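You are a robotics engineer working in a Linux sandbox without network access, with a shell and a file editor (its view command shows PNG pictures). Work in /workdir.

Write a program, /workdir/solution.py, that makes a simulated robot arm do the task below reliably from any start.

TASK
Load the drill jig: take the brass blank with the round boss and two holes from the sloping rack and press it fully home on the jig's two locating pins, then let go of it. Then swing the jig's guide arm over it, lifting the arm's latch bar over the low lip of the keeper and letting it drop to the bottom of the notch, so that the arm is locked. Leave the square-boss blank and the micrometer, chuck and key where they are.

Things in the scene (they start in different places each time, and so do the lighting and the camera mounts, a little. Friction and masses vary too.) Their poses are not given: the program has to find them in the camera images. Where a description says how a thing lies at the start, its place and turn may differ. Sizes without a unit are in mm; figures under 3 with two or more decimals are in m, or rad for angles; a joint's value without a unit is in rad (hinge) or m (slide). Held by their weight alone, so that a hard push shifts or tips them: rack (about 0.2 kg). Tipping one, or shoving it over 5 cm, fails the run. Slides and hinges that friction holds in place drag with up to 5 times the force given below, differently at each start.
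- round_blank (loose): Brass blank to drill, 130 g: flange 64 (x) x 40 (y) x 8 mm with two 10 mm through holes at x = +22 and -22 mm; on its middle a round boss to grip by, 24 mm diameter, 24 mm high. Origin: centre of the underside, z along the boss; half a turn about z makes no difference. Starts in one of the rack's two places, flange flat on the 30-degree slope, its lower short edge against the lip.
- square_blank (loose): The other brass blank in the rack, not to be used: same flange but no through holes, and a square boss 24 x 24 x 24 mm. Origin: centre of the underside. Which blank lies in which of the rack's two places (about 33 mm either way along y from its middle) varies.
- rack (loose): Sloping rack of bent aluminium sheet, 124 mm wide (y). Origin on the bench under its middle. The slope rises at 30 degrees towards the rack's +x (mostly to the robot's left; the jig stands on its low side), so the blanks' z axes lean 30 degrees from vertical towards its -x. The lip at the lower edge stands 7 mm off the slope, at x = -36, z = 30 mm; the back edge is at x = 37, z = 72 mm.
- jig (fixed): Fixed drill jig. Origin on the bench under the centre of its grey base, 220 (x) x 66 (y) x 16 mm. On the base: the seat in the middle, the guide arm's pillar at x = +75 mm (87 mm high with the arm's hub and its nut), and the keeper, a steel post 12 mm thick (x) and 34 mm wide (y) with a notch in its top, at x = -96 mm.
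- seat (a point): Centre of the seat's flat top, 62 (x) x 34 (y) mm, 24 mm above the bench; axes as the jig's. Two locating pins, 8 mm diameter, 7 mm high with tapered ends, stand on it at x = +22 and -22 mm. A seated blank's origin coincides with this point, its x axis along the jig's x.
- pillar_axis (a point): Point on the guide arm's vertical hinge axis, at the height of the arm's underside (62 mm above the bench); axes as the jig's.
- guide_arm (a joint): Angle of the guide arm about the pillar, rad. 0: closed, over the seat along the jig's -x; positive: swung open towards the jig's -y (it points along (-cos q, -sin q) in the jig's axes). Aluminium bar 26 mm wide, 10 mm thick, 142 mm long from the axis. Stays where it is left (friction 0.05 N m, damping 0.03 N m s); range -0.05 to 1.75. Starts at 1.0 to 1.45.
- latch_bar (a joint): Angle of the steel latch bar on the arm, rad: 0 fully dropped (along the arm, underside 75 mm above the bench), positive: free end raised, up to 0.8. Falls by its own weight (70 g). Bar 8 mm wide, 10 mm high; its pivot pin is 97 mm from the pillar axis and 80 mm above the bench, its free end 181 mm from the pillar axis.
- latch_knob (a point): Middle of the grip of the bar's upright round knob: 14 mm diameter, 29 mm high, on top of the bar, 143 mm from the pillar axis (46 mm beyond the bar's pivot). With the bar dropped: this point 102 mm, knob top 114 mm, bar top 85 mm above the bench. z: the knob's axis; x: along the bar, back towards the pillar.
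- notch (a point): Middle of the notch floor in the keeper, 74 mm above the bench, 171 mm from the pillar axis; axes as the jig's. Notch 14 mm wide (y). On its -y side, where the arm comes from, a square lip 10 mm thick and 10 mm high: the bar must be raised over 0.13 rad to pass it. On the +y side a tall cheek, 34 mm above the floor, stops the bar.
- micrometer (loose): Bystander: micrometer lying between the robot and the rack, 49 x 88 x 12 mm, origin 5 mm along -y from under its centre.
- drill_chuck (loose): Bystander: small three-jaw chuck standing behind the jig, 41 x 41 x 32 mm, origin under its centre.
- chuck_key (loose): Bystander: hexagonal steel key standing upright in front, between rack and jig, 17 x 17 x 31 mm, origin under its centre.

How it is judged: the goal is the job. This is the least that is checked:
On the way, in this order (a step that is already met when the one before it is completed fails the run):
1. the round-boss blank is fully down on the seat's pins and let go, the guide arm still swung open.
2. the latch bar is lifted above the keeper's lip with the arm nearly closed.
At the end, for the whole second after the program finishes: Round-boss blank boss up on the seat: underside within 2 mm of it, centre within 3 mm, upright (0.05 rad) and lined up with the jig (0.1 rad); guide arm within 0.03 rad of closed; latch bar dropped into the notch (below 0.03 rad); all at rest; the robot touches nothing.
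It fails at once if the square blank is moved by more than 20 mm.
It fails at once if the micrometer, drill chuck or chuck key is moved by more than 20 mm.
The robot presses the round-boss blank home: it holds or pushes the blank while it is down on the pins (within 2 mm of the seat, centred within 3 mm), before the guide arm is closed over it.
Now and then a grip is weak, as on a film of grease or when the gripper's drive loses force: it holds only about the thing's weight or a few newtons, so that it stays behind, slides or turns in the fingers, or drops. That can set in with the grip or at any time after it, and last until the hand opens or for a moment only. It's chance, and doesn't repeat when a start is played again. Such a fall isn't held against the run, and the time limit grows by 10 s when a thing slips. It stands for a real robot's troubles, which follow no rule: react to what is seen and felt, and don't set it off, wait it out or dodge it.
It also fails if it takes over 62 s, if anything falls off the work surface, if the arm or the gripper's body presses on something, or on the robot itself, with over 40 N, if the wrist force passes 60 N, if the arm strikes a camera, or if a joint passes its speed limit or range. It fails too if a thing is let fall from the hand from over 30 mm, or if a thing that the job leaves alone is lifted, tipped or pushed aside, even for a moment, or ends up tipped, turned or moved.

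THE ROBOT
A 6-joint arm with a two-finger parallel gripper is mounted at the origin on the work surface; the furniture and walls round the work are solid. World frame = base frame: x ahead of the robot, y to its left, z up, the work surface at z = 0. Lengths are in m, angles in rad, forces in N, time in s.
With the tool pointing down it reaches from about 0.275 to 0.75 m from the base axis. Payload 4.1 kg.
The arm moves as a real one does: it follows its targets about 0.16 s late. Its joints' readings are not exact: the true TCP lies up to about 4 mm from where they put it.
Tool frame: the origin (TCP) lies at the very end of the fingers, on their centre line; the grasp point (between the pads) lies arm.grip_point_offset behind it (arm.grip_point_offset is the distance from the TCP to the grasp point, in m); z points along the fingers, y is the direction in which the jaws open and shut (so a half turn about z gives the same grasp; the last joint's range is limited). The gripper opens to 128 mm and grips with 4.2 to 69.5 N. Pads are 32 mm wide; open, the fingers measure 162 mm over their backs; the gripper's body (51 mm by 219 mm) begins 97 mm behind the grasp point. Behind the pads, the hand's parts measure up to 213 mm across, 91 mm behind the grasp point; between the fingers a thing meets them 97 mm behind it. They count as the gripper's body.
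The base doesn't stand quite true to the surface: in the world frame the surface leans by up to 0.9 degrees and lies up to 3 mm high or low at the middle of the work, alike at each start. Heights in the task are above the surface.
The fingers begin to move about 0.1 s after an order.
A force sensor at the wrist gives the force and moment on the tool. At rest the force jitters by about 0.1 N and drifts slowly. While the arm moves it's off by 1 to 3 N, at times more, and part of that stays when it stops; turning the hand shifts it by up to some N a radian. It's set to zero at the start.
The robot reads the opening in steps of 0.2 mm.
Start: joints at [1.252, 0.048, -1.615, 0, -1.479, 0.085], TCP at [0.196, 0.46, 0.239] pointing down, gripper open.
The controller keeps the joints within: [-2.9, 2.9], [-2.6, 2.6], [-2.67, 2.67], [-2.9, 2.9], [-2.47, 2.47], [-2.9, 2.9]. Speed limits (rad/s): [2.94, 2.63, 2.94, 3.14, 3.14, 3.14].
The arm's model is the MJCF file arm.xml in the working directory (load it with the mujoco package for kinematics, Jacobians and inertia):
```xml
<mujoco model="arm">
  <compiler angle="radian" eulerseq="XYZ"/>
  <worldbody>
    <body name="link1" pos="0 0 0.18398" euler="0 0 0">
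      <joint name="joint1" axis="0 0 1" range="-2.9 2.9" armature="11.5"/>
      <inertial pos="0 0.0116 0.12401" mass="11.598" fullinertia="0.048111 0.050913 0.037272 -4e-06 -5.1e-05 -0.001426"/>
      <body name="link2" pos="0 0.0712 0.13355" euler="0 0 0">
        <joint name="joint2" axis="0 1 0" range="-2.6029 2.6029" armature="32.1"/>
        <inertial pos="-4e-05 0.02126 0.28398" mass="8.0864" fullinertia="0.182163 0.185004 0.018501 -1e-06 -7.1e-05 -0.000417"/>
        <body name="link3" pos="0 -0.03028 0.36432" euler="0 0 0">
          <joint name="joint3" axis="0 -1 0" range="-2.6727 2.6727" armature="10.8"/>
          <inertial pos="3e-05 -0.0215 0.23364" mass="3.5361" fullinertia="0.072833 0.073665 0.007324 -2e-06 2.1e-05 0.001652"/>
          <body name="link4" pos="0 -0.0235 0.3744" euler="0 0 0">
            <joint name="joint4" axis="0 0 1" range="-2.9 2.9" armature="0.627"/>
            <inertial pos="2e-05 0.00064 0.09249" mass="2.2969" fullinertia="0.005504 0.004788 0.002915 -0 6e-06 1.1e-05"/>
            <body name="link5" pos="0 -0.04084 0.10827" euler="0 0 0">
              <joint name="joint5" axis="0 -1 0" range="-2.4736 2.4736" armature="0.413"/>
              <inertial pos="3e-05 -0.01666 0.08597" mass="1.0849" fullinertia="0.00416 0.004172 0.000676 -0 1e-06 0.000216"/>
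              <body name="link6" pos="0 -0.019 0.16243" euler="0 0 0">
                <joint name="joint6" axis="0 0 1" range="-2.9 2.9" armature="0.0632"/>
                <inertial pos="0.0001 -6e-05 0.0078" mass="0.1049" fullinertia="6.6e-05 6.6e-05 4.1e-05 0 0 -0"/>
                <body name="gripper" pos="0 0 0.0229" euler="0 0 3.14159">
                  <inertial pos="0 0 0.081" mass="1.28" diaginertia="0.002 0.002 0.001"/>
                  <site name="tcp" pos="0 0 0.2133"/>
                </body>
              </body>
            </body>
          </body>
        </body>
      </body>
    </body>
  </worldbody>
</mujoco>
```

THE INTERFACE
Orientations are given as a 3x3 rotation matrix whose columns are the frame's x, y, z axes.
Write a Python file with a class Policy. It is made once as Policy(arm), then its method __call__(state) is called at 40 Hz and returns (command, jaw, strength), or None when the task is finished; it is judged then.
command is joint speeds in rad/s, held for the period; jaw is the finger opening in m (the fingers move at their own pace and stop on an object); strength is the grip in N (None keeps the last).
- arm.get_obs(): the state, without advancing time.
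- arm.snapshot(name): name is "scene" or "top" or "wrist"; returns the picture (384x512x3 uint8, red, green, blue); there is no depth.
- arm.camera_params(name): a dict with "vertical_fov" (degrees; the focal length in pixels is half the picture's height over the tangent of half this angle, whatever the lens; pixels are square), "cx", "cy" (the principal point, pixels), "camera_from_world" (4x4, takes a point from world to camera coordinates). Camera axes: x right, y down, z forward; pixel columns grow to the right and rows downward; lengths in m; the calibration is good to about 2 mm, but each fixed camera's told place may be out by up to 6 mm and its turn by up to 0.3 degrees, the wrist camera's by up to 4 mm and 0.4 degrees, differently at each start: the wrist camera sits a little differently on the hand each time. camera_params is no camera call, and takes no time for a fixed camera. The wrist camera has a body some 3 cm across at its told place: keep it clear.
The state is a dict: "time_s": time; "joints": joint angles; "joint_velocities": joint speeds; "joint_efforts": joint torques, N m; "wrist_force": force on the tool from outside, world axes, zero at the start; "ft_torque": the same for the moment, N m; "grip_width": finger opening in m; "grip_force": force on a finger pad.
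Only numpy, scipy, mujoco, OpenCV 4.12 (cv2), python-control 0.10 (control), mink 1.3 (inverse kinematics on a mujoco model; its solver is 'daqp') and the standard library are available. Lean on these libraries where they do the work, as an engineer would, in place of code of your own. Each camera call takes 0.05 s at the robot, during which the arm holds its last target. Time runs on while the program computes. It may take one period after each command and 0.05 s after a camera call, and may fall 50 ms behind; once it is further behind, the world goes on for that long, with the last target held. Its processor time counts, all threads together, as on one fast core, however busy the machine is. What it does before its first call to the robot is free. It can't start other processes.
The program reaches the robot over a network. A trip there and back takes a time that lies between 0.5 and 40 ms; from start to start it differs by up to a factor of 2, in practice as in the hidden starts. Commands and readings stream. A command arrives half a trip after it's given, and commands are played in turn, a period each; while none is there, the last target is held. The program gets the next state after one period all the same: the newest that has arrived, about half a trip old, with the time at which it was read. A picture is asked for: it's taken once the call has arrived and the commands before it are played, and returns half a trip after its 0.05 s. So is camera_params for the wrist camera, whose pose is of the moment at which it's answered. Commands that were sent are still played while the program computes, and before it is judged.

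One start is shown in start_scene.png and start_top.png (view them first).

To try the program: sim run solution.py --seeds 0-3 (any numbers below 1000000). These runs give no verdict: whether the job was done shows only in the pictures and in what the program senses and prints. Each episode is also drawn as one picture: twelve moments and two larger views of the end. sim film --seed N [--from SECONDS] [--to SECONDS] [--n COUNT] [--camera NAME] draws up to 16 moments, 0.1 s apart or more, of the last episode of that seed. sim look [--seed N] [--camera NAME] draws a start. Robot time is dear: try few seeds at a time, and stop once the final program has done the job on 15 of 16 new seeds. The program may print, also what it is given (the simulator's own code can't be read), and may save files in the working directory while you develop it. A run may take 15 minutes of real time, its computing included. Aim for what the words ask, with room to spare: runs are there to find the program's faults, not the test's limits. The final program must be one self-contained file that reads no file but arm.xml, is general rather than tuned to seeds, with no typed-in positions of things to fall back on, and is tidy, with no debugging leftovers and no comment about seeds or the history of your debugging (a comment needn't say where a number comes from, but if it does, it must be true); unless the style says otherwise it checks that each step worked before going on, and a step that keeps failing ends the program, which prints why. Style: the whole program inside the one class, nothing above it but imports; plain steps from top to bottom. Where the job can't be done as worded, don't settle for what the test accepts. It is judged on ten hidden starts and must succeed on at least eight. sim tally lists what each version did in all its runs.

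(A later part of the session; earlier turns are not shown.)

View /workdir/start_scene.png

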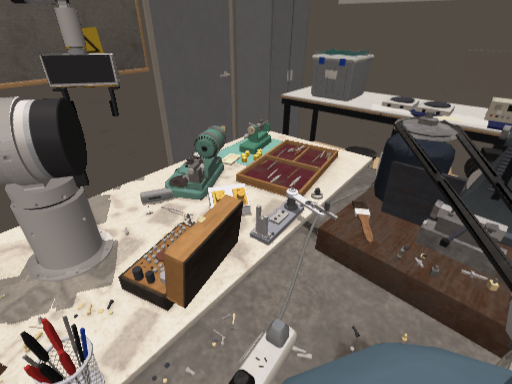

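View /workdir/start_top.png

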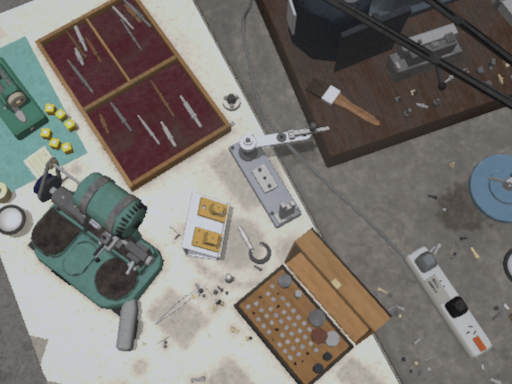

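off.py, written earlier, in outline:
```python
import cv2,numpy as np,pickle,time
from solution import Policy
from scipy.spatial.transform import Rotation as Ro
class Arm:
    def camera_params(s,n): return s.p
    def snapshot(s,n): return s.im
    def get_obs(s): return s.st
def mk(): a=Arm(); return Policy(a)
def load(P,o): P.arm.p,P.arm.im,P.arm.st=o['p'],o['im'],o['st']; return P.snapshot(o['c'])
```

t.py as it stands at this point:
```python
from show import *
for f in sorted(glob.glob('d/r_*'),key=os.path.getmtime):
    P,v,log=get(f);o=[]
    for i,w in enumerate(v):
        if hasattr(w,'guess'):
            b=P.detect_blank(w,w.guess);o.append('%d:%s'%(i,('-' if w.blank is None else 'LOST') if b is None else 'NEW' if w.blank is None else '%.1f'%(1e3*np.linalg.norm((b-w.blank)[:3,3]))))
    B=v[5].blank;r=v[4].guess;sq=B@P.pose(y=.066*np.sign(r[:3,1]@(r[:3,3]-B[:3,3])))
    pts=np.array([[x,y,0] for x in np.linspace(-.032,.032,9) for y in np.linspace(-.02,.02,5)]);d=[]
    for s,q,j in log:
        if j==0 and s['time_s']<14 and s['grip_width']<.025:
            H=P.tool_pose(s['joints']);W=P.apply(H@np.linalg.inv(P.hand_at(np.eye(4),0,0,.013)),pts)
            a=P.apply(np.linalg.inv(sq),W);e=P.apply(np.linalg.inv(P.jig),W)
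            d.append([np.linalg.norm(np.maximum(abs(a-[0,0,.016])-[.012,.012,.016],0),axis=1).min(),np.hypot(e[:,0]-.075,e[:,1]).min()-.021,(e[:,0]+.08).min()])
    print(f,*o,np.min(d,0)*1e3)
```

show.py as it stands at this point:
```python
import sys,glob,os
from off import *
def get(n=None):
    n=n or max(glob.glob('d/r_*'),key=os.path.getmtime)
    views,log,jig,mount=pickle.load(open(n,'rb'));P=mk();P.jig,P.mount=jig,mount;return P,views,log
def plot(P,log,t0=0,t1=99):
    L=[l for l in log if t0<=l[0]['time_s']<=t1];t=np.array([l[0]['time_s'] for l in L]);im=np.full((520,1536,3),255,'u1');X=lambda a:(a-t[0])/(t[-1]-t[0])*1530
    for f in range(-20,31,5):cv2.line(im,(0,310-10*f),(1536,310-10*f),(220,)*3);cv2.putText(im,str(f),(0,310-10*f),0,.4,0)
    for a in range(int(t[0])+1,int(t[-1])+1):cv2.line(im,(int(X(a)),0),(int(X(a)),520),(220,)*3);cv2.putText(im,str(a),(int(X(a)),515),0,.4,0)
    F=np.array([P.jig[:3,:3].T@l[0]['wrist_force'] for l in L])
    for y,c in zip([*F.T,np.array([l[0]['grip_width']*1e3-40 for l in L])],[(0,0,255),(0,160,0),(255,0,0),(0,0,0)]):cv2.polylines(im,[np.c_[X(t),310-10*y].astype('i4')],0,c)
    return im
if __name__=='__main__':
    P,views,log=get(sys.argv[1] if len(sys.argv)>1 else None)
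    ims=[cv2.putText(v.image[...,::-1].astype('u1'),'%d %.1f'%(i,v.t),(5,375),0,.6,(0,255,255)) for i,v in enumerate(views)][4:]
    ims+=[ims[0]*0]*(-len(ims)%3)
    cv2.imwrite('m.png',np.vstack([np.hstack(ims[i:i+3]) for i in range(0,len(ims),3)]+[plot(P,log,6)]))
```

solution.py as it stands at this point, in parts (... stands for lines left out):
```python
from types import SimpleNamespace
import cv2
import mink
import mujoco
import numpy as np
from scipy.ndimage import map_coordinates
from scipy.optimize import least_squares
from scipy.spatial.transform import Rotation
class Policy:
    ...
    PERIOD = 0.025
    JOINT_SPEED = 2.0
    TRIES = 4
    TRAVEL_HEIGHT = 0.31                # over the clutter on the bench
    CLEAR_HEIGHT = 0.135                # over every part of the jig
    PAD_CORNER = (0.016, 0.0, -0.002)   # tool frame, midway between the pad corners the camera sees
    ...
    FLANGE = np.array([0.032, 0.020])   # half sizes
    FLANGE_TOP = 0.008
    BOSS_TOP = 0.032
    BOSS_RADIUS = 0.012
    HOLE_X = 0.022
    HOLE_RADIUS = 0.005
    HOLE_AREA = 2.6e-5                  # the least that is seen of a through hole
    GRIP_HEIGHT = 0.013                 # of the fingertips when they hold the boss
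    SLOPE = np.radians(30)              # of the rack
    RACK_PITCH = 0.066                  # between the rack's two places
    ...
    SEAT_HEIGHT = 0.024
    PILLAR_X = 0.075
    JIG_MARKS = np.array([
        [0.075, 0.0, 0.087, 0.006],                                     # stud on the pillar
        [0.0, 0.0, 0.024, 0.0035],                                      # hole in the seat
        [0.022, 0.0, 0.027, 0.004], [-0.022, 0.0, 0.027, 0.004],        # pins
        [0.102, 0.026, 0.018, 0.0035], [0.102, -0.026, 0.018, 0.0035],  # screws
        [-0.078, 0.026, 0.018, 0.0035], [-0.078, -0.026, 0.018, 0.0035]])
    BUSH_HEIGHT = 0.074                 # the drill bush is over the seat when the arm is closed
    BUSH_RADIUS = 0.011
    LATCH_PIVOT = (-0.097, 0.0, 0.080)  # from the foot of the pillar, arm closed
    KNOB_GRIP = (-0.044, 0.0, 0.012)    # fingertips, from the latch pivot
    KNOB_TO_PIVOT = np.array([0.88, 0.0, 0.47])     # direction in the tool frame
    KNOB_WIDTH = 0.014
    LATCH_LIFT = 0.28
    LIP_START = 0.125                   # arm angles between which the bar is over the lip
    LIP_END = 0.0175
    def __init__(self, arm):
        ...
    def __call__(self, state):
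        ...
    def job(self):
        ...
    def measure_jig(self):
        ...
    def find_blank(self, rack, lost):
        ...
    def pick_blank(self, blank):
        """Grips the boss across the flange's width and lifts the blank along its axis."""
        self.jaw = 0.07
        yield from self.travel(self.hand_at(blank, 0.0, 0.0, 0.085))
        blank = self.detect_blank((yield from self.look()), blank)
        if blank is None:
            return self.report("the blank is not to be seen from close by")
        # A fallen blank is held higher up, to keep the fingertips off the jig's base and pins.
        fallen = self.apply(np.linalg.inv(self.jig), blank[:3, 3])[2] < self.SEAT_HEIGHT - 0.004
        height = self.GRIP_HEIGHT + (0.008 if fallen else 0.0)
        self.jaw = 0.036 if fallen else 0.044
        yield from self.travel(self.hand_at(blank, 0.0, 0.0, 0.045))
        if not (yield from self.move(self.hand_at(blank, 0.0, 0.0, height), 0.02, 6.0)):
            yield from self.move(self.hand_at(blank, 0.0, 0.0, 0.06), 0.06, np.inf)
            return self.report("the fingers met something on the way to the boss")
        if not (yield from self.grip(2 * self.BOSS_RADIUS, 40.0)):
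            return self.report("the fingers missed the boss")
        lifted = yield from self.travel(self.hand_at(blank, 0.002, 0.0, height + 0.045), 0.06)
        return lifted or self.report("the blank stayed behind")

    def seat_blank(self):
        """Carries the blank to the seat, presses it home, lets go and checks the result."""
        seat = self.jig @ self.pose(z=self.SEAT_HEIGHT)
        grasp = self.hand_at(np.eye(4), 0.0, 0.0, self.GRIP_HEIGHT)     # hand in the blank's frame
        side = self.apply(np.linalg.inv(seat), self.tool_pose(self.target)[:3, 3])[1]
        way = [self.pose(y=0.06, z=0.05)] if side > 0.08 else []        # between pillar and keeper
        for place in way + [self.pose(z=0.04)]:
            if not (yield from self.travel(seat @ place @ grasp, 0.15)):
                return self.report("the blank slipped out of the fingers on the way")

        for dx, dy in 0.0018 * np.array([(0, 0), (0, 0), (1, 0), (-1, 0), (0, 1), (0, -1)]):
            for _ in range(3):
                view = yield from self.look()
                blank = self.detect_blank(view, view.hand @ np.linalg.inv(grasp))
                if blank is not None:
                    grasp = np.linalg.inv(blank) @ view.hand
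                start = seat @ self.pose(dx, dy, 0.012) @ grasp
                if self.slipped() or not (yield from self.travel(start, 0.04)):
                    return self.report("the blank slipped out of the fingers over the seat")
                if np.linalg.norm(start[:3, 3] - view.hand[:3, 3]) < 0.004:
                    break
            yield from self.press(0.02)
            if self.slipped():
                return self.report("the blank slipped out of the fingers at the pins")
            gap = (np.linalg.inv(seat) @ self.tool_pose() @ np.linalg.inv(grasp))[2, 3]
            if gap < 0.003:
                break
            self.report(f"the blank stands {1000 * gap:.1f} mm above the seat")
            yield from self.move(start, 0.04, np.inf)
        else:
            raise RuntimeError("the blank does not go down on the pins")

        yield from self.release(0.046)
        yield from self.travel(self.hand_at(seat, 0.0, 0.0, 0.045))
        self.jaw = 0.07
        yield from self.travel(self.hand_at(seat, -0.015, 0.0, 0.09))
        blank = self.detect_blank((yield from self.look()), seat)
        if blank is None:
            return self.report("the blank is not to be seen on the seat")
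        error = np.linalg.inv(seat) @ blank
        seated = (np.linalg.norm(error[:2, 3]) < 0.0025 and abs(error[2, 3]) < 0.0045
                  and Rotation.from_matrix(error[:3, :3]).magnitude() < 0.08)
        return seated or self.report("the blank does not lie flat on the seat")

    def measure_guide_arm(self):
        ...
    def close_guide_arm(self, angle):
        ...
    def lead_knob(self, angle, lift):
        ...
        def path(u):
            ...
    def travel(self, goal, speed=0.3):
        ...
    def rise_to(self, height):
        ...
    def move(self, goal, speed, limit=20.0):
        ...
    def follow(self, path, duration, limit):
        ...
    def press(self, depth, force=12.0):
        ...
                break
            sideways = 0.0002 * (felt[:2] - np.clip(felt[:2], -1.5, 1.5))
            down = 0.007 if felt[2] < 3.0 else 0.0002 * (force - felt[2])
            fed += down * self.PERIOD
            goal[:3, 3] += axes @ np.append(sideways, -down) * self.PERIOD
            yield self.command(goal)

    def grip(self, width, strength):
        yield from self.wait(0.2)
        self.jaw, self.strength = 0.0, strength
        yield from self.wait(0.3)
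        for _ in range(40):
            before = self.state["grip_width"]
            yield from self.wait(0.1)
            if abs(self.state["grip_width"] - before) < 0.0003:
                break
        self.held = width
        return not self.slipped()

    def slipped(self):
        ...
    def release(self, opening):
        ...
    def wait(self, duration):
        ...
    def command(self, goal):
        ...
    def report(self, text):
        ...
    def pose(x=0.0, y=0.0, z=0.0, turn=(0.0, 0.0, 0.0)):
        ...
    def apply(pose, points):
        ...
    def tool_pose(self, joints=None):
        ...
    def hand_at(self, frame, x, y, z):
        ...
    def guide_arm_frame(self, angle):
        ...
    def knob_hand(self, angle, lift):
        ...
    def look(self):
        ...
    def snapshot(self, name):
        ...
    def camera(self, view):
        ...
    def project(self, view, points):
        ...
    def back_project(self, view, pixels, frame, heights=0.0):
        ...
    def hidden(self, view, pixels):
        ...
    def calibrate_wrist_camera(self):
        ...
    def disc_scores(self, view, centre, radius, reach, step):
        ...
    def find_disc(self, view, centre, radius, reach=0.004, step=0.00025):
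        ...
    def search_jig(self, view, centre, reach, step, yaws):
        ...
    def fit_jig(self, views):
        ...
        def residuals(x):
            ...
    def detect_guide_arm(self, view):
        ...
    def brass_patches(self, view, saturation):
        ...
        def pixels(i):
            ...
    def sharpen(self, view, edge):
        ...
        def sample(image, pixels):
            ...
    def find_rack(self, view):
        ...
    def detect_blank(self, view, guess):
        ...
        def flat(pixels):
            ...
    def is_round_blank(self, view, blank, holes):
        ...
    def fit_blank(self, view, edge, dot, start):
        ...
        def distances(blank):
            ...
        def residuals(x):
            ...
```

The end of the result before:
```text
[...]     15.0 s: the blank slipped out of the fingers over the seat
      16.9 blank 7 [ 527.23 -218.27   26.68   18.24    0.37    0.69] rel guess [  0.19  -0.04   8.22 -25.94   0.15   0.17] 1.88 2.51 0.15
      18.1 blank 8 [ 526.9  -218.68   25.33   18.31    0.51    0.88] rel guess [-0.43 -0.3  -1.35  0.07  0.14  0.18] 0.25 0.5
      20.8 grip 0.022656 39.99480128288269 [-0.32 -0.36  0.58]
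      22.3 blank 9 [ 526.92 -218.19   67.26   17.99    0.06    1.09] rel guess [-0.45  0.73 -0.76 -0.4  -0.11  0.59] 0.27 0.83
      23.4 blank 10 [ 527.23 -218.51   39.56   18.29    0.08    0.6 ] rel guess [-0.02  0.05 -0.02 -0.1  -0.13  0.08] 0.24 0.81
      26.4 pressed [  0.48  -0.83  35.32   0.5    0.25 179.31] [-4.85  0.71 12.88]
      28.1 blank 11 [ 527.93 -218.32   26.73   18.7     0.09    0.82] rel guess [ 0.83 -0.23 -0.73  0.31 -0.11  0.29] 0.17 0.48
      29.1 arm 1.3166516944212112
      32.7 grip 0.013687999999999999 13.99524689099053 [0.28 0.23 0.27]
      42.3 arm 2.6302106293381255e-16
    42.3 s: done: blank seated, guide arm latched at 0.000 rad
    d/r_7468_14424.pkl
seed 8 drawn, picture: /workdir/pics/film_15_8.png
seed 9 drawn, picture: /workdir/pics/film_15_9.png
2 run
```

```bash
cd /workdir; cat > t.py <<'E'
from off import *
o=pickle.load(open('d/p1_0.pkl','rb'))[0];L=[]
for i in [1,4,7,10]+list(range(13,61,2)):
    P=mk();v=load(P,dict(o[0],im=cv2.imread(f'pics/look_{i}.png')[...,::-1]));r=P.find_rack(v);L.append((r@P.pose(z=-.005),P.search_jig(v,r[:2,3],.3,.002,np.arange(0,360,2))))
pts=np.array([[x,y,0] for x in np.linspace(-.032,.032,9) for y in np.linspace(-.02,.02,5)]+[[x,y,z] for x in(-.016,.016) for y in(-.029,.029) for z in (.013,.03)])
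def box(a,c,h):return np.linalg.norm(np.maximum(abs(a-c)-h,0),axis=1).min()
def ev(lift,via,name):
  D=[]
  for r,j in L:
    for sd in(1,-1):
        B=r@P.pose(y=.033*sd);sq=r@P.pose(y=-.033*sd);seat=j@P.pose(z=.024)
        W=[B@P.pose(.002,0,lift)];W+=via(seat,W[0])+[seat@P.pose(z=.04)];d=[]
        for a,b in zip(W,W[1:]):
            t=Ro.from_matrix(a[:3,:3].T@b[:3,:3]).as_rotvec()
            for u in np.linspace(0,1,25):
                w=P.apply(P.pose(*(b-a)[:3,3]*u)@a@P.pose(turn=t*u),pts);s=P.apply(np.linalg.inv(sq),w);e=P.apply(np.linalg.inv(j),w)
                d.append([min(box(s,[0,0,.016],[.012,.012,.016]),box(s,[0,0,.004],[.032,.02,.004])),np.hypot(np.maximum(np.hypot(e[:,0]-.075,e[:,1])-.021,0),np.maximum(e[:,2]-.082,0)).min(),box(e,[-.096,0,.054],[.006,.017,.054])])
        D.append(np.min(d,0)*1e3)
  print(name,np.min(D,0),np.percentile(D,15,axis=0))
ev(.045,lambda s,a:[s@P.pose(y=.06,z=.05)],'now')
ev(.055,lambda s,a:[s@P.pose(y=.06,z=.06)],'higher')
ev(.06,lambda s,a:[s@P.pose(y=.05,z=.07)],'higher2')
def v(s,a,y=.07,z=.05):
    x=np.clip((np.linalg.inv(s)@a)[0,3],-.04,0);return [s@P.pose(x,y,z)]
ev(.05,v,'x clip')
ev(.055,lambda s,a:v(s,a,.06,.06),'x clip high')
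E
python t.py
```

```text
now [ 0.   22.   52.16] [10.11 22.   58.  ]
higher [ 8.34 22.   50.15] [18.65 22.   58.  ]
higher2 [19.02 22.   44.64] [30.38 22.   58.  ]
x clip [ 0. 22. 32.] [13.59 22.   39.25]
x clip high [ 9.21 22.   27.74] [24.83 22.   35.56]
```

```bash
cd /workdir; python - <<'E'
s=open('solution.py').read()
def rep(a,b):
    global s
    assert s.count(a)==1,a
    s=s.replace(a,b)
rep("height + 0.045), 0.06)","height + 0.06), 0.07)")
rep("way = [self.pose(y=0.06, z=0.05)] if side > 0.08 else []        # between pillar and keeper","way = [self.pose(y=0.05, z=0.07)] if side > 0.07 else []        # clear of square blank and pillar")
rep("        for dx, dy in 0.0018 *","        # Each try measures the blank in the fingers anew; later tries aim a little to the side.\n        for dx, dy in 0.0018 *")
rep('''    def grip(self, width, strength):
''','''    def grip(self, width, strength):
        """Closes the fingers; True if they stop on a thing of that width."""
''')
open('solution.py','w').write(s)
E
sed -n 1,265p solution.py; sim run solution.py --seeds 100-103
```

```text
from types import SimpleNamespace

import cv2
import mink
import mujoco
import numpy as np
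from scipy.ndimage import map_coordinates
from scipy.optimize import least_squares
from scipy.spatial.transform import Rotation


class Policy:
    """Loads the round-boss blank on the drill jig, then closes and latches the guide arm.

    The job is a generator: every `yield` hands one control period's command to the robot.
    Poses are 4x4 matrices in the world frame; units are m, rad, N and s.
    """

    PERIOD = 0.025
    JOINT_SPEED = 2.0
    TRIES = 4
    TRAVEL_HEIGHT = 0.31                # over the clutter on the bench
    CLEAR_HEIGHT = 0.135                # over every part of the jig
    PAD_CORNER = (0.016, 0.0, -0.002)   # tool frame, midway between the pad corners the camera sees

    # The blank, in its own frame.
    FLANGE = np.array([0.032, 0.020])   # half sizes
    FLANGE_TOP = 0.008
    BOSS_TOP = 0.032
    BOSS_RADIUS = 0.012
    HOLE_X = 0.022
    HOLE_RADIUS = 0.005
    HOLE_AREA = 2.6e-5                  # the least that is seen of a through hole
    GRIP_HEIGHT = 0.013                 # of the fingertips when they hold the boss
    SLOPE = np.radians(30)              # of the rack
    RACK_PITCH = 0.066                  # between the rack's two places

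    # The jig, in its own frame. Marks are dark discs: x, y, z, radius.
    SEAT_HEIGHT = 0.024
    PILLAR_X = 0.075
    JIG_MARKS = np.array([
        [0.075, 0.0, 0.087, 0.006],                                     # stud on the pillar
        [0.0, 0.0, 0.024, 0.0035],                                      # hole in the seat
        [0.022, 0.0, 0.027, 0.004], [-0.022, 0.0, 0.027, 0.004],        # pins
        [0.102, 0.026, 0.018, 0.0035], [0.102, -0.026, 0.018, 0.0035],  # screws
        [-0.078, 0.026, 0.018, 0.0035], [-0.078, -0.026, 0.018, 0.0035]])
    BUSH_HEIGHT = 0.074                 # the drill bush is over the seat when the arm is closed
    BUSH_RADIUS = 0.011
    LATCH_PIVOT = (-0.097, 0.0, 0.080)  # from the foot of the pillar, arm closed
    KNOB_GRIP = (-0.044, 0.0, 0.012)    # fingertips, from the latch pivot
    KNOB_TO_PIVOT = np.array([0.88, 0.0, 0.47])     # direction in the tool frame
    KNOB_WIDTH = 0.014
    LATCH_LIFT = 0.28
    LIP_START = 0.125                   # arm angles between which the bar is over the lip
    LIP_END = 0.0175

    def __init__(self, arm):
        self.arm = arm
        self.kinematics = mink.Configuration(mujoco.MjModel.from_xml_path("arm.xml"))
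        self.tool_task = mink.FrameTask("tcp", "site", position_cost=1.0, orientation_cost=0.3)
        self.state = None
        self.target = None      # joint target: the sum of the speeds sent
        self.jaw, self.strength = 0.128, 20.0
        self.held = None        # width of the thing in the fingers
        self.mount = None       # wrist camera in the tool frame
        self.jig = None
        self.square = None      # place of the blank that must be left alone
        self.steps = self.job()

    def __call__(self, state):
        self.state = state
        try:
            return next(self.steps, None)
        except RuntimeError as reason:
            print(f"Stopped at {self.state['time_s']:.1f} s: {reason}")
            return None

    # ------------------------------------------------------------------ the job

    def job(self):
        self.target = np.array(self.state["joints"])
        self.calibrate_wrist_camera()
        overview = self.snapshot("top")
        rack = self.find_rack(overview)
        self.jig = self.search_jig(overview, rack[:2, 3], 0.3, 0.002, np.arange(0, 360, 2))
        yield from self.measure_jig()

        for attempt in range(self.TRIES):
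            blank = yield from self.find_blank(rack, lost=attempt > 0)
            if attempt == 0:
                side = np.sign(rack[:3, 1] @ (rack[:3, 3] - blank[:3, 3]))
                self.square = blank[:3, 3] + side * self.RACK_PITCH * rack[:3, 1]
            if (yield from self.pick_blank(blank)) and (yield from self.seat_blank()):
                break
        else:
            raise RuntimeError("the blank could not be seated on the pins")

        angle = yield from self.measure_guide_arm()
        for _ in range(self.TRIES):
            yield from self.close_guide_arm(angle)
            angle = yield from self.measure_guide_arm()
            if -0.03 < angle < self.LIP_END:
                break
            self.report(f"the guide arm stands at {angle:.3f} rad, outside the notch")
        else:
            raise RuntimeError("the guide arm could not be latched")
        self.report(f"done: blank seated, guide arm latched at {angle:.3f} rad")

    def measure_jig(self):
        """Fits the jig's pose, and the wrist camera's turn, to a high and a low view."""
        yield from self.rise_to(self.TRAVEL_HEIGHT)
        yield from self.travel(self.hand_at(self.jig, -0.02, 0.05, self.TRAVEL_HEIGHT - 0.02))
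        high = yield from self.look()
        yaw = np.degrees(np.arctan2(self.jig[1, 0], self.jig[0, 0]))
        self.jig = self.search_jig(high, self.jig[:2, 3], 0.14, 0.001, yaw + np.arange(-8, 8.1, 0.5))
        self.fit_jig([high])
        yield from self.travel(self.hand_at(self.jig, -0.025, 0.0, self.CLEAR_HEIGHT))
        low = yield from self.look()
        self.fit_jig([high, low])
        self.fit_jig([high, low])

    def find_blank(self, rack, lost):
        """The round-boss blank's pose: in the rack or, once lost, also round about the hand."""
        lookouts = [(self.hand_at(rack, -back, 0.0, 0.13), rack) for back in (0.025, 0.05)]
        if lost:
            hand = self.tool_pose(self.target)[:3, 3]
            x, y, _ = self.apply(np.linalg.inv(self.jig), hand)
            level = self.jig @ self.pose(z=0.015, turn=(0, 0, 0.45))    # turned towards the rack
            above = [(self.hand_at(self.jig, x + dx, y + dy, 0.2), level)
                     for dx, dy in ((-0.03, 0.0), (-0.03, -0.07), (-0.08, 0.0), (0.03, 0.03))]
            at_rack = np.linalg.norm((hand - rack[:3, 3])[:2]) < 0.06
            lookouts = lookouts[:1] + above if at_rack else above[:1] + lookouts[:1] + above[1:]
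            yield from self.release(0.046)
            yield from self.rise_to(self.CLEAR_HEIGHT)
        self.jaw = 0.128
        for hand, guess in lookouts:
            yield from self.travel(hand)
            blank = self.detect_blank((yield from self.look()), guess)
            if blank is not None:
                return blank
        raise RuntimeError("the round-boss blank is not to be seen lying boss up")

    def pick_blank(self, blank):
        """Grips the boss across the flange's width and lifts the blank along its axis."""
        self.jaw = 0.07
        yield from self.travel(self.hand_at(blank, 0.0, 0.0, 0.085))
        blank = self.detect_blank((yield from self.look()), blank)
        if blank is None:
            return self.report("the blank is not to be seen from close by")
        # A fallen blank is held higher up, to keep the fingertips off the jig's base and pins.
        fallen = self.apply(np.linalg.inv(self.jig), blank[:3, 3])[2] < self.SEAT_HEIGHT - 0.004
        height = self.GRIP_HEIGHT + (0.008 if fallen else 0.0)
        self.jaw = 0.036 if fallen else 0.044
        yield from self.travel(self.hand_at(blank, 0.0, 0.0, 0.045))
        if not (yield from self.move(self.hand_at(blank, 0.0, 0.0, height), 0.02, 6.0)):
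            yield from self.move(self.hand_at(blank, 0.0, 0.0, 0.06), 0.06, np.inf)
            return self.report("the fingers met something on the way to the boss")
        if not (yield from self.grip(2 * self.BOSS_RADIUS, 40.0)):
            return self.report("the fingers missed the boss")
        lifted = yield from self.travel(self.hand_at(blank, 0.002, 0.0, height + 0.06), 0.07)
        return lifted or self.report("the blank stayed behind")

    def seat_blank(self):
        """Carries the blank to the seat, presses it home, lets go and checks the result."""
        seat = self.jig @ self.pose(z=self.SEAT_HEIGHT)
        grasp = self.hand_at(np.eye(4), 0.0, 0.0, self.GRIP_HEIGHT)     # hand in the blank's frame
        side = self.apply(np.linalg.inv(seat), self.tool_pose(self.target)[:3, 3])[1]
        way = [self.pose(y=0.05, z=0.07)] if side > 0.07 else []        # clear of square blank and pillar
        for place in way + [self.pose(z=0.04)]:
            if not (yield from self.travel(seat @ place @ grasp, 0.15)):
                return self.report("the blank slipped out of the fingers on the way")

        # Each try measures the blank in the fingers anew; later tries aim a little to the side.
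        for dx, dy in 0.0018 * np.array([(0, 0), (0, 0), (1, 0), (-1, 0), (0, 1), (0, -1)]):
            for _ in range(3):
                view = yield from self.look()
                blank = self.detect_blank(view, view.hand @ np.linalg.inv(grasp))
                if blank is not None:
                    grasp = np.linalg.inv(blank) @ view.hand
                start = seat @ self.pose(dx, dy, 0.012) @ grasp
                if self.slipped() or not (yield from self.travel(start, 0.04)):
                    return self.report("the blank slipped out of the fingers over the seat")
                if np.linalg.norm(start[:3, 3] - view.hand[:3, 3]) < 0.004:
                    break
            yield from self.press(0.02)
            if self.slipped():
                return self.report("the blank slipped out of the fingers at the pins")
            gap = (np.linalg.inv(seat) @ self.tool_pose() @ np.linalg.inv(grasp))[2, 3]
            if gap < 0.003:
                break
            self.report(f"the blank stands {1000 * gap:.1f} mm above the seat")
            yield from self.move(start, 0.04, np.inf)
        else:
            raise RuntimeError("the blank does not go down on the pins")

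        yield from self.release(0.046)
        yield from self.travel(self.hand_at(seat, 0.0, 0.0, 0.045))
        self.jaw = 0.07
        yield from self.travel(self.hand_at(seat, -0.015, 0.0, 0.09))
        blank = self.detect_blank((yield from self.look()), seat)
        if blank is None:
            return self.report("the blank is not to be seen on the seat")
        error = np.linalg.inv(seat) @ blank
        seated = (np.linalg.norm(error[:2, 3]) < 0.0025 and abs(error[2, 3]) < 0.0045
                  and Rotation.from_matrix(error[:3, :3]).magnitude() < 0.08)
        return seated or self.report("the blank does not lie flat on the seat")

    def measure_guide_arm(self):
        """Returns the guide arm's angle, seen from above the jig."""
        yield from self.rise_to(self.CLEAR_HEIGHT)
        self.jaw = 0.128
        for x, y in ((-0.025, 0.0), (0.0, -0.025), (-0.05, -0.04), (-0.03, 0.03)):
            yield from self.travel(self.hand_at(self.jig, x, y, self.CLEAR_HEIGHT))
            angle = self.detect_guide_arm((yield from self.look()))
            if angle is not None:
                return angle
        raise RuntimeError("the guide arm is not to be seen")

    def close_guide_arm(self, angle):
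        """Takes the latch bar by its knob, locks the arm with it and lets go."""
        lift = 0.13 if self.LIP_END < angle < self.LIP_START - 0.01 else 0.0    # bar lying on the lip
        self.jaw = 0.04
        yield from self.travel(self.pose(z=0.04) @ self.knob_hand(angle, lift))
        if not (yield from self.move(self.knob_hand(angle, lift), 0.03, 6.0)):
            self.report("the fingers met something on the way to the knob")
        elif not (yield from self.grip(self.KNOB_WIDTH, 14.0)):
            self.report("the fingers missed the knob")
        elif not (yield from self.lead_knob(angle, lift)):
            self.report("the latch bar met something or slipped")
        yield from self.release(0.036)

    def lead_knob(self, angle, lift):
        """Raises the bar, swings the arm shut, slowly over the lip, and lowers the bar into the notch."""
        near = min(angle, self.LIP_START + 0.04)
        stops = np.array([(angle, lift), (angle, self.LATCH_LIFT), (near, self.LATCH_LIFT),
                          (0.0, self.LATCH_LIFT), (0.0, 0.06)])
        durations = (1.1, 0.3 + 2.0 * (angle - near), 2.4, 1.2)
        limits = (20.0, 20.0, 8.0, 12.0)
        unloaded = np.array(self.state["wrist_force"])
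        give = np.zeros(3)

        def path(u):
            # The hand gives way along the line to the latch pivot, so as not to strain the hinges.
            hand = self.knob_hand(*(begin + u * (end - begin)))
            felt = hand[:3, :3].T @ (self.state["wrist_force"] - unloaded)
            give[:] += 0.0002 * self.PERIOD * (felt @ self.KNOB_TO_PIVOT) * self.KNOB_TO_PIVOT
            return hand @ self.pose(*give)

        for begin, end, duration, limit in zip(stops, stops[1:], durations, limits):
            if not (yield from self.follow(path, duration, limit)):
                return False
            yield from self.wait(0.15)
        return True

    # ------------------------------------------------------------------ motion

    def travel(self, goal, speed=0.3):
        """A move through free space; False if the thing in the fingers is lost on the way."""
        arrived = yield from self.move(goal, speed)
        if not arrived and not self.slipped():
            raise RuntimeError("the hand ran into something")
        return arrived

    def rise_to(self, height):
        goal = self.tool_pose(self.target)
seed 100: ran (35.4 s, 0.48 s of it while the program computed)
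  peaks (forces smoothed over 0.04 s; joint_speed as a share of its limit): {'wrist_N': 15.34, 'joint_speed': 0.48}
  printed:
    34.1 s: done: blank seated, guide arm latched at -0.003 rad
seed 101: ran (34.34 s, 0.48 s of it while the program computed)
  peaks (forces smoothed over 0.04 s; joint_speed as a share of its limit): {'wrist_N': 13.04, 'joint_speed': 0.56}
  printed:
    33.0 s: done: blank seated, guide arm latched at 0.004 rad
seed 102: ran (34.53 s, 0.42 s of it while the program computed)
  peaks (forces smoothed over 0.04 s; joint_speed as a share of its limit): {'wrist_N': 13.82, 'joint_speed': 0.52}
  printed:
    33.2 s: done: blank seated, guide arm latched at 0.000 rad
seed 103: ran (34.52 s, 1.12 s of it while the program computed)
  peaks (forces smoothed over 0.04 s; joint_speed as a share of its limit): {'wrist_N': 14.23, 'joint_speed': 0.53}
  printed:
    33.2 s: done: blank seated, guide arm latched at 0.002 rad
seed 100 drawn, picture: /workdir/pics/film_19_100.png
seed 101 drawn, picture: /workdir/pics/film_19_101.png
seed 102 drawn, picture: /workdir/pics/film_19_102.png
seed 103 drawn, picture: /workdir/pics/film_19_103.png
4 run
```

```bash
cd /workdir; sim run solution.py --seeds 104-109 | grep -v drawn;  sim run solution.py --seeds 110-115 | grep -v drawn; python -c "
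import cv2,numpy as np,glob
I=[]
for s in range(100,116):
    im=cv2.imread(glob.glob(f'pics/film_*_{s}.png')[0])[675:1060,70:454]
    I.append(cv2.putText((255*(im/255.)**.75).astype('u1'),str(s),(5,40),0,.7,(0,0,255),2))
cv2.imwrite('m.png',np.vstack([np.hstack(I[4*i:4*i+4]) for i in range(4)]))"
```

View /workdir/m.png

```text
seed 104: ran (35.02 s, 0.53 s of it while the program computed)
  peaks (forces smoothed over 0.04 s; joint_speed as a share of its limit): {'wrist_N': 14.34, 'joint_speed': 0.52}
  printed:
    33.7 s: done: blank seated, guide arm latched at 0.003 rad
seed 105: ran (34.78 s, 0.35 s of it while the program computed)
  peaks (forces smoothed over 0.04 s; joint_speed as a share of its limit): {'wrist_N': 14.62, 'joint_speed': 0.52}
  printed:
    33.5 s: done: blank seated, guide arm latched at 0.002 rad
seed 106: ran (35.48 s, 0.93 s of it while the program computed)
  peaks (forces smoothed over 0.04 s; joint_speed as a share of its limit): {'wrist_N': 13.77, 'joint_speed': 0.48}
  printed:
    34.2 s: done: blank seated, guide arm latched at 0.003 rad
seed 107: ran (35.56 s, 0.61 s of it while the program computed)
  peaks (forces smoothed over 0.04 s; joint_speed as a share of its limit): {'wrist_N': 14.09, 'joint_speed': 0.46}
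  printed:
    34.3 s: done: blank seated, guide arm latched at 0.002 rad
seed 108: ran (36.68 s, 0.61 s of it while the program computed)
  peaks (forces smoothed over 0.04 s; joint_speed as a share of its limit): {'wrist_N': 9.93, 'joint_speed': 0.5}
  printed:
    35.4 s: done: blank seated, guide arm latched at -0.003 rad
seed 109: ran (34.39 s, 0.39 s of it while the program computed)
  peaks (forces smoothed over 0.04 s; joint_speed as a share of its limit): {'wrist_N': 14.26, 'joint_speed': 0.51}
  printed:
    33.1 s: done: blank seated, guide arm latched at -0.002 rad
6 run
seed 110: ran (35.59 s, 0.36 s of it while the program computed)
  peaks (forces smoothed over 0.04 s; joint_speed as a share of its limit): {'wrist_N': 13.4, 'joint_speed': 0.5}
  printed:
    34.3 s: done: blank seated, guide arm latched at 0.000 rad
seed 111: ran (34.63 s, 0.41 s of it while the program computed)
  peaks (forces smoothed over 0.04 s; joint_speed as a share of its limit): {'wrist_N': 15.69, 'joint_speed': 0.54}
  printed:
    33.3 s: done: blank seated, guide arm latched at 0.010 rad
seed 112: ran (35.03 s, 0.36 s of it while the program computed)
  peaks (forces smoothed over 0.04 s; joint_speed as a share of its limit): {'wrist_N': 15.16, 'joint_speed': 0.54}
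  printed:
    33.7 s: done: blank seated, guide arm latched at -0.001 rad
seed 113: ran (35.9 s, 0.41 s of it while the program computed)
  peaks (forces smoothed over 0.04 s; joint_speed as a share of its limit): {'wrist_N': 13.87, 'joint_speed': 0.48}
  printed:
    34.6 s: done: blank seated, guide arm latched at -0.002 rad
seed 114: ran (33.9 s, 0.39 s of it while the program computed)
  peaks (forces smoothed over 0.04 s; joint_speed as a share of its limit): {'wrist_N': 12.76, 'joint_speed': 0.52}
  printed:
    32.6 s: done: blank seated, guide arm latched at 0.000 rad
seed 115: ran (34.87 s, 0.39 s of it while the program computed)
  peaks (forces smoothed over 0.04 s; joint_speed as a share of its limit): {'wrist_N': 15.31, 'joint_speed': 0.54}
  printed:
    33.6 s: done: blank seated, guide arm latched at 0.003 rad
6 run
```

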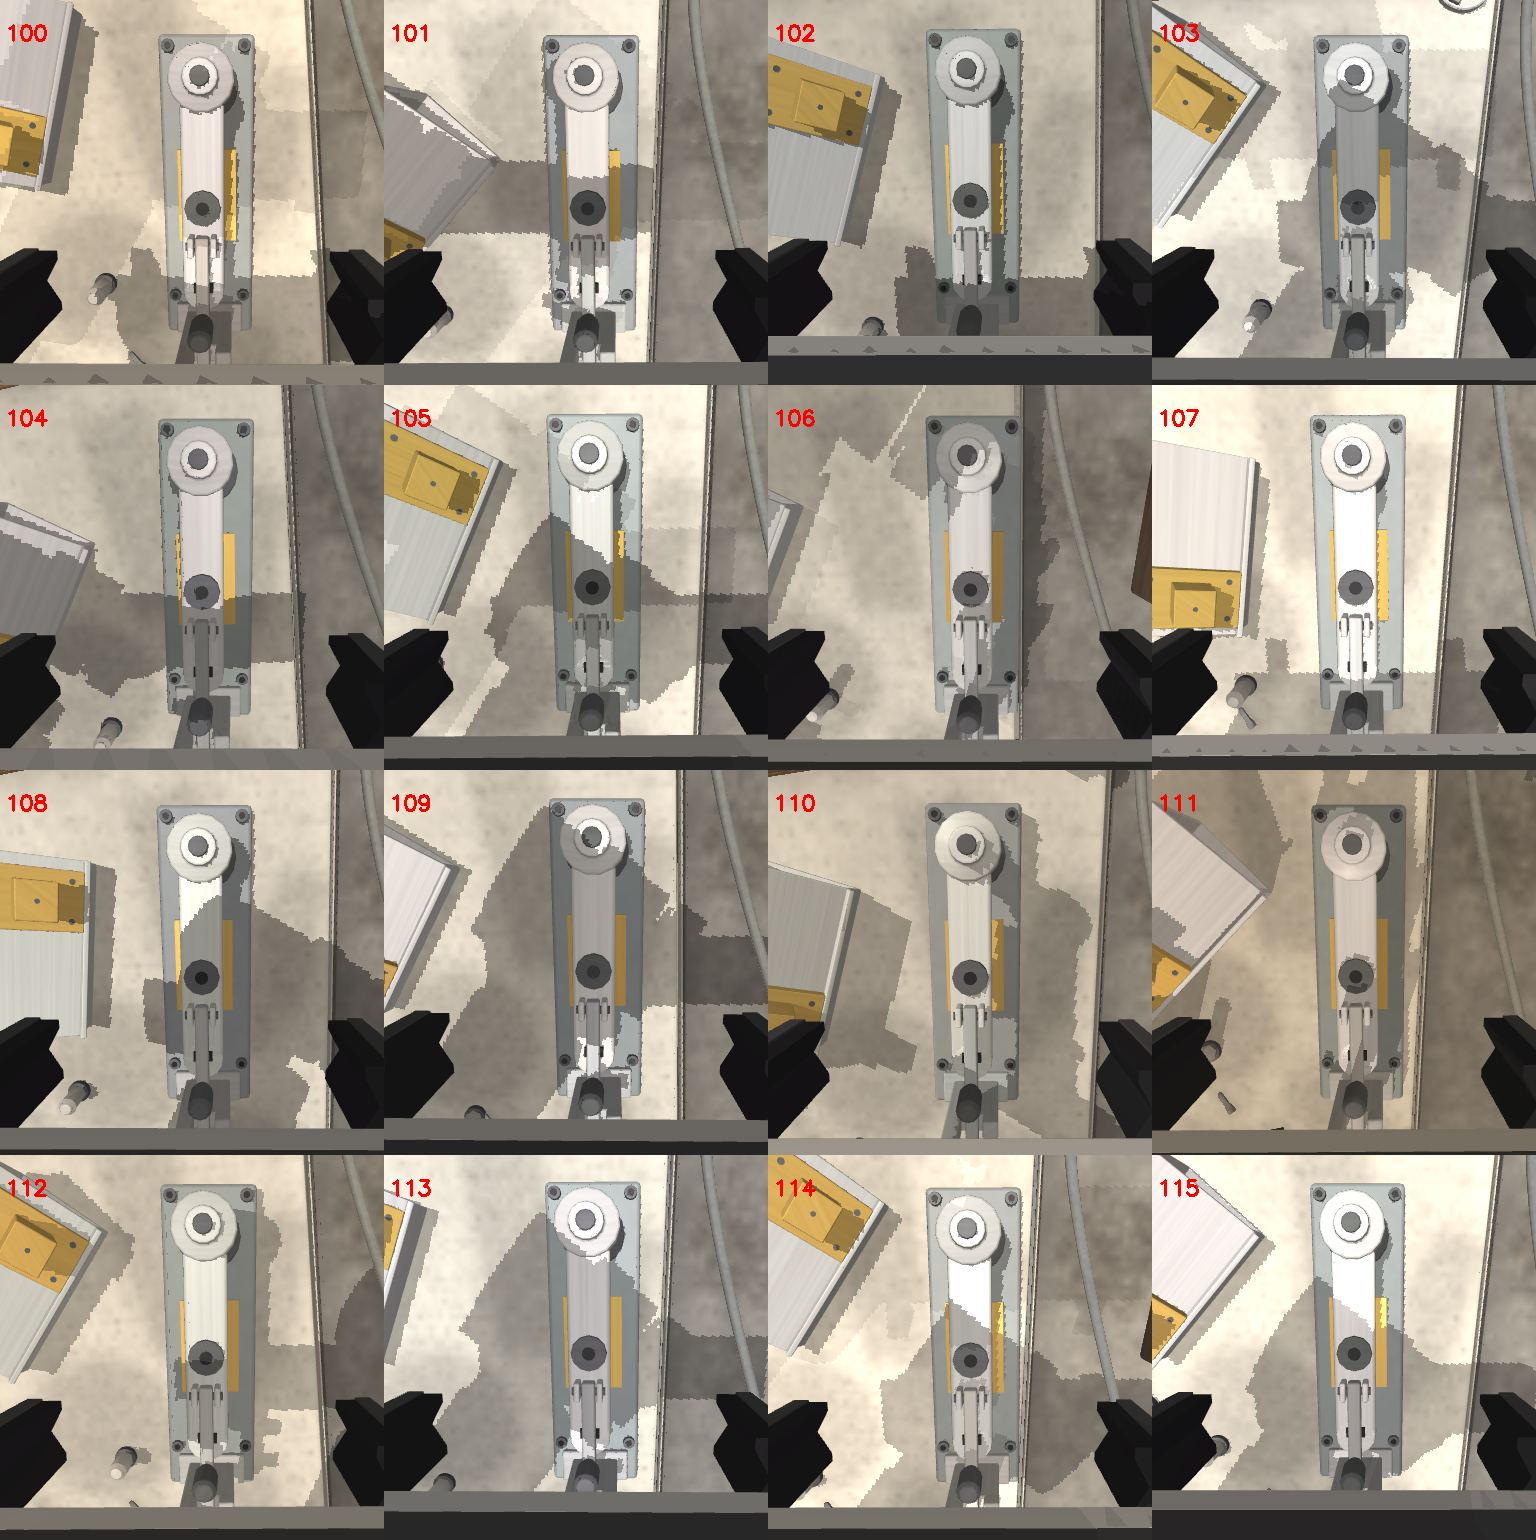

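```bash
cd /workdir; sim film --seed 108 --from 10.5 --to 21 --n 16 --camera wrist; sh dbg.sh; cat >> dbg.py <<'E'
L2=Policy
class Policy(L2):
    def job(s):
        yield from super().job()
        yield from s.travel(s.hand_at(s.jig,-.03,0,.2))
        f=s.jig@s.pose(-.07,0,.09,(0,0,-np.pi/2))@s.pose(turn=(0,.55,0))
        yield from s.travel(s.hand_at(f,-.03,0,.07))
        yield from s.look()
E
sim run dbg.py --seeds 116 | tail -6; python -c "
from show import *
P,v,log=get();w=v[-1];im=cv2.resize(w.image[...,::-1],None,fx=4,fy=4,interpolation=2);im=(255*(im.clip(0,255)/255)**.7).astype('u1');raw=im.copy()
a=P.detect_guide_arm(v[-2]);c=P.project(w,P.apply(P.jig,np.array([-.07,0,.085])))*4
for l,col in((0,(0,255,0)),(.06,(0,255,255)),(.13,(0,0,255))):
    b=P.guide_arm_frame(a)@P.pose(*P.LATCH_PIVOT,turn=(0,l,0))
    cv2.polylines(im,[(P.project(w,P.apply(b,np.array([[0,-.004,.005],[-.084,-.004,.005],[-.084,.004,.005],[0,.004,.005]])))*4+1.5).astype('i4')],0,col)
x,y=c.astype(int);cv2.imwrite('m.png',np.hstack([i[y-300:y+300,x-380:x+380] for i in (raw,im)]))"; ls -t pics | head -3; sim tally
```

View /workdir/m.png

```text
picture: /workdir/pics/part_0_108.png
      23.4 grip 0.013687999999999999 14.000390674082155 [ 0.24 -0.41  0.74]
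      32.9 arm 0.0019605075402290783
    32.9 s: done: blank seated, guide arm latched at 0.002 rad
    d/r_10248_14710.pkl
seed 116 drawn, picture: /workdir/pics/film_32_116.png
1 run
film_32_116.png
part_0_108.png
film_31_115.png
version 1, probe0.py: 2 runs, on seeds 0-1; peak wrist force 0 N, highest fall 0 mm, largest shift of a thing to be left alone 0 mm
version 2, probe1.py: 2 runs, on seeds 0-1; peak wrist force 1 N, highest fall 0 mm, largest shift of a thing to be left alone 0 mm
version 3, dbg.py: 1 runs, on seeds 0; peak wrist force 15 N, highest fall 0 mm, largest shift of a thing to be left alone 0 mm
version 4, dbg.py: 4 runs, on seeds 1-4; peak wrist force 17 N, highest fall 0 mm, largest shift of a thing to be left alone 0 mm
version 5, dbg.py: 1 runs, on seeds 5; peak wrist force 16 N, highest fall 0 mm, largest shift of a thing to be left alone 0 mm
version 6, dbg.py: 2 runs, on seeds 6-7; peak wrist force 28 N, highest fall 46 mm, largest shift of a thing to be left alone 0 mm
version 7, dbg.py: 1 runs, on seeds 6; peak wrist force 13 N, highest fall 62 mm, largest shift of a thing to be left alone 0 mm
version 8, dbg.py: 2 runs, on seeds 8-9; peak wrist force 14 N, highest fall 30 mm, largest shift of a thing to be left alone 0 mm
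version 9, solution.py as it stands: 16 runs, on seeds 100-115; peak wrist force 16 N, highest fall 0 mm, largest shift of a thing to be left alone 0 mm
version 10, dbg.py: 1 runs, on seeds 116; peak wrist force 16 N, highest fall 0 mm, largest shift of a thing to be left alone 0 mm
```

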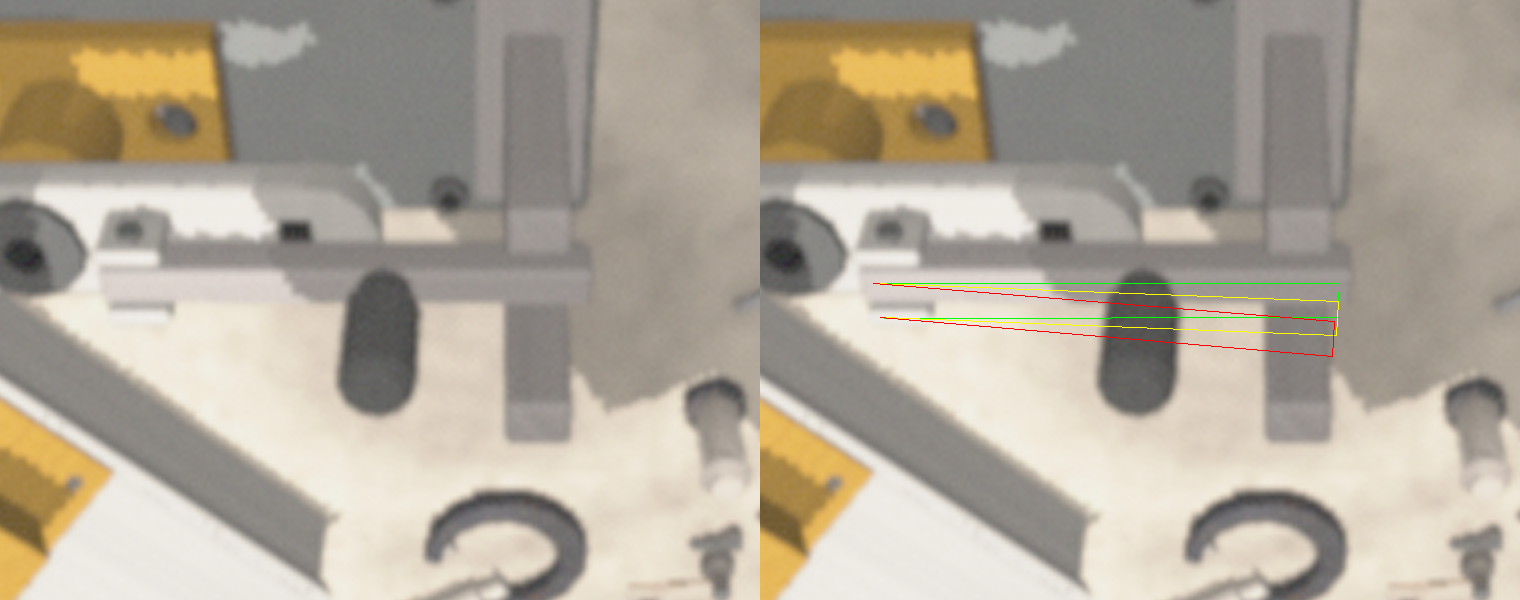

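View /workdir/pics/part_0_108.png

```bash
cd /workdir; mkdir -p dev; mv dbg.py dbg.sh off.py show.py t.py tri.py rect.py probe*.py m*.png d dev/; rm -rf __pycache__; grep -nE "seed|pickle|open\(|print" solution.py; ls
```

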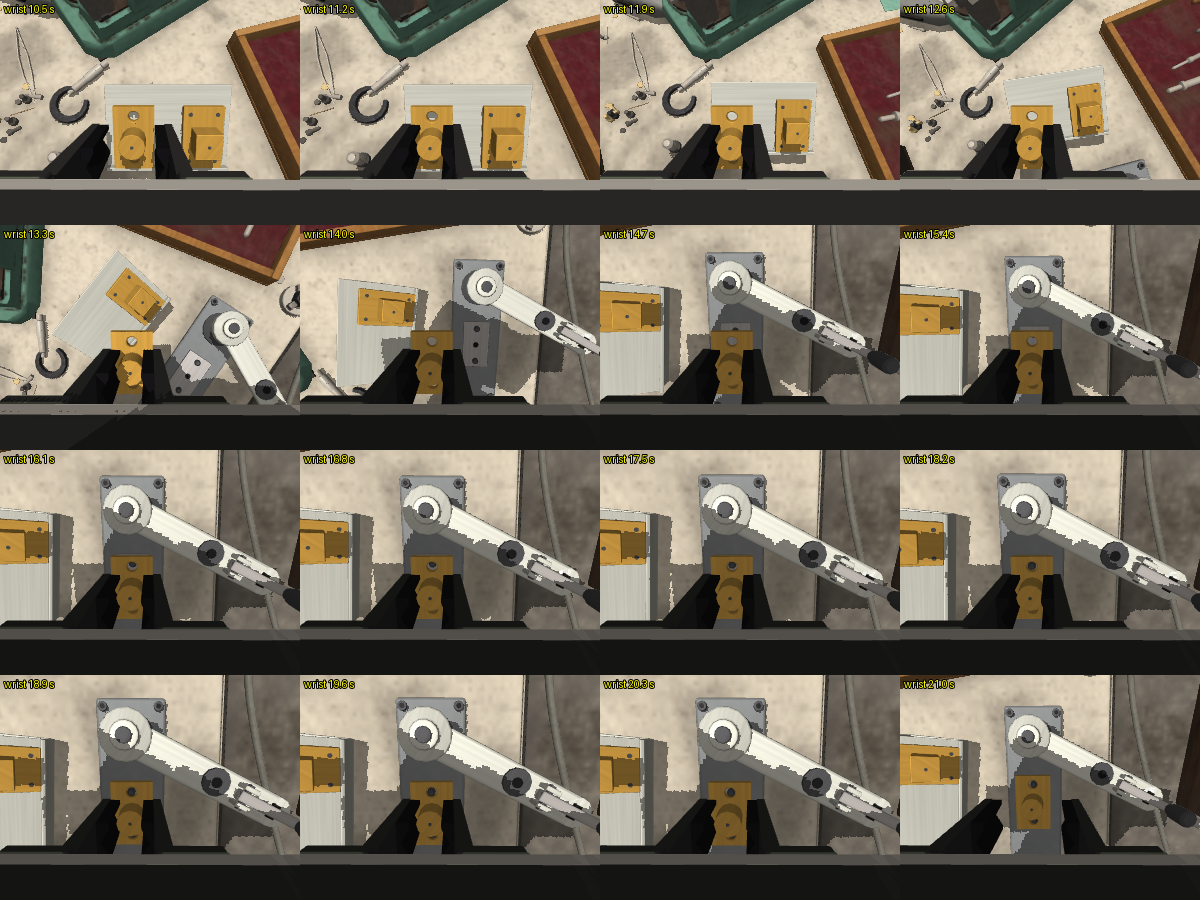

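```text
75:            print(f"Stopped at {self.state['time_s']:.1f} s: {reason}")
348:        print(f"{self.state['time_s']:.1f} s: {text}")
arm.xml
dev
pics
solution.py
start_scene.png
start_top.png
```

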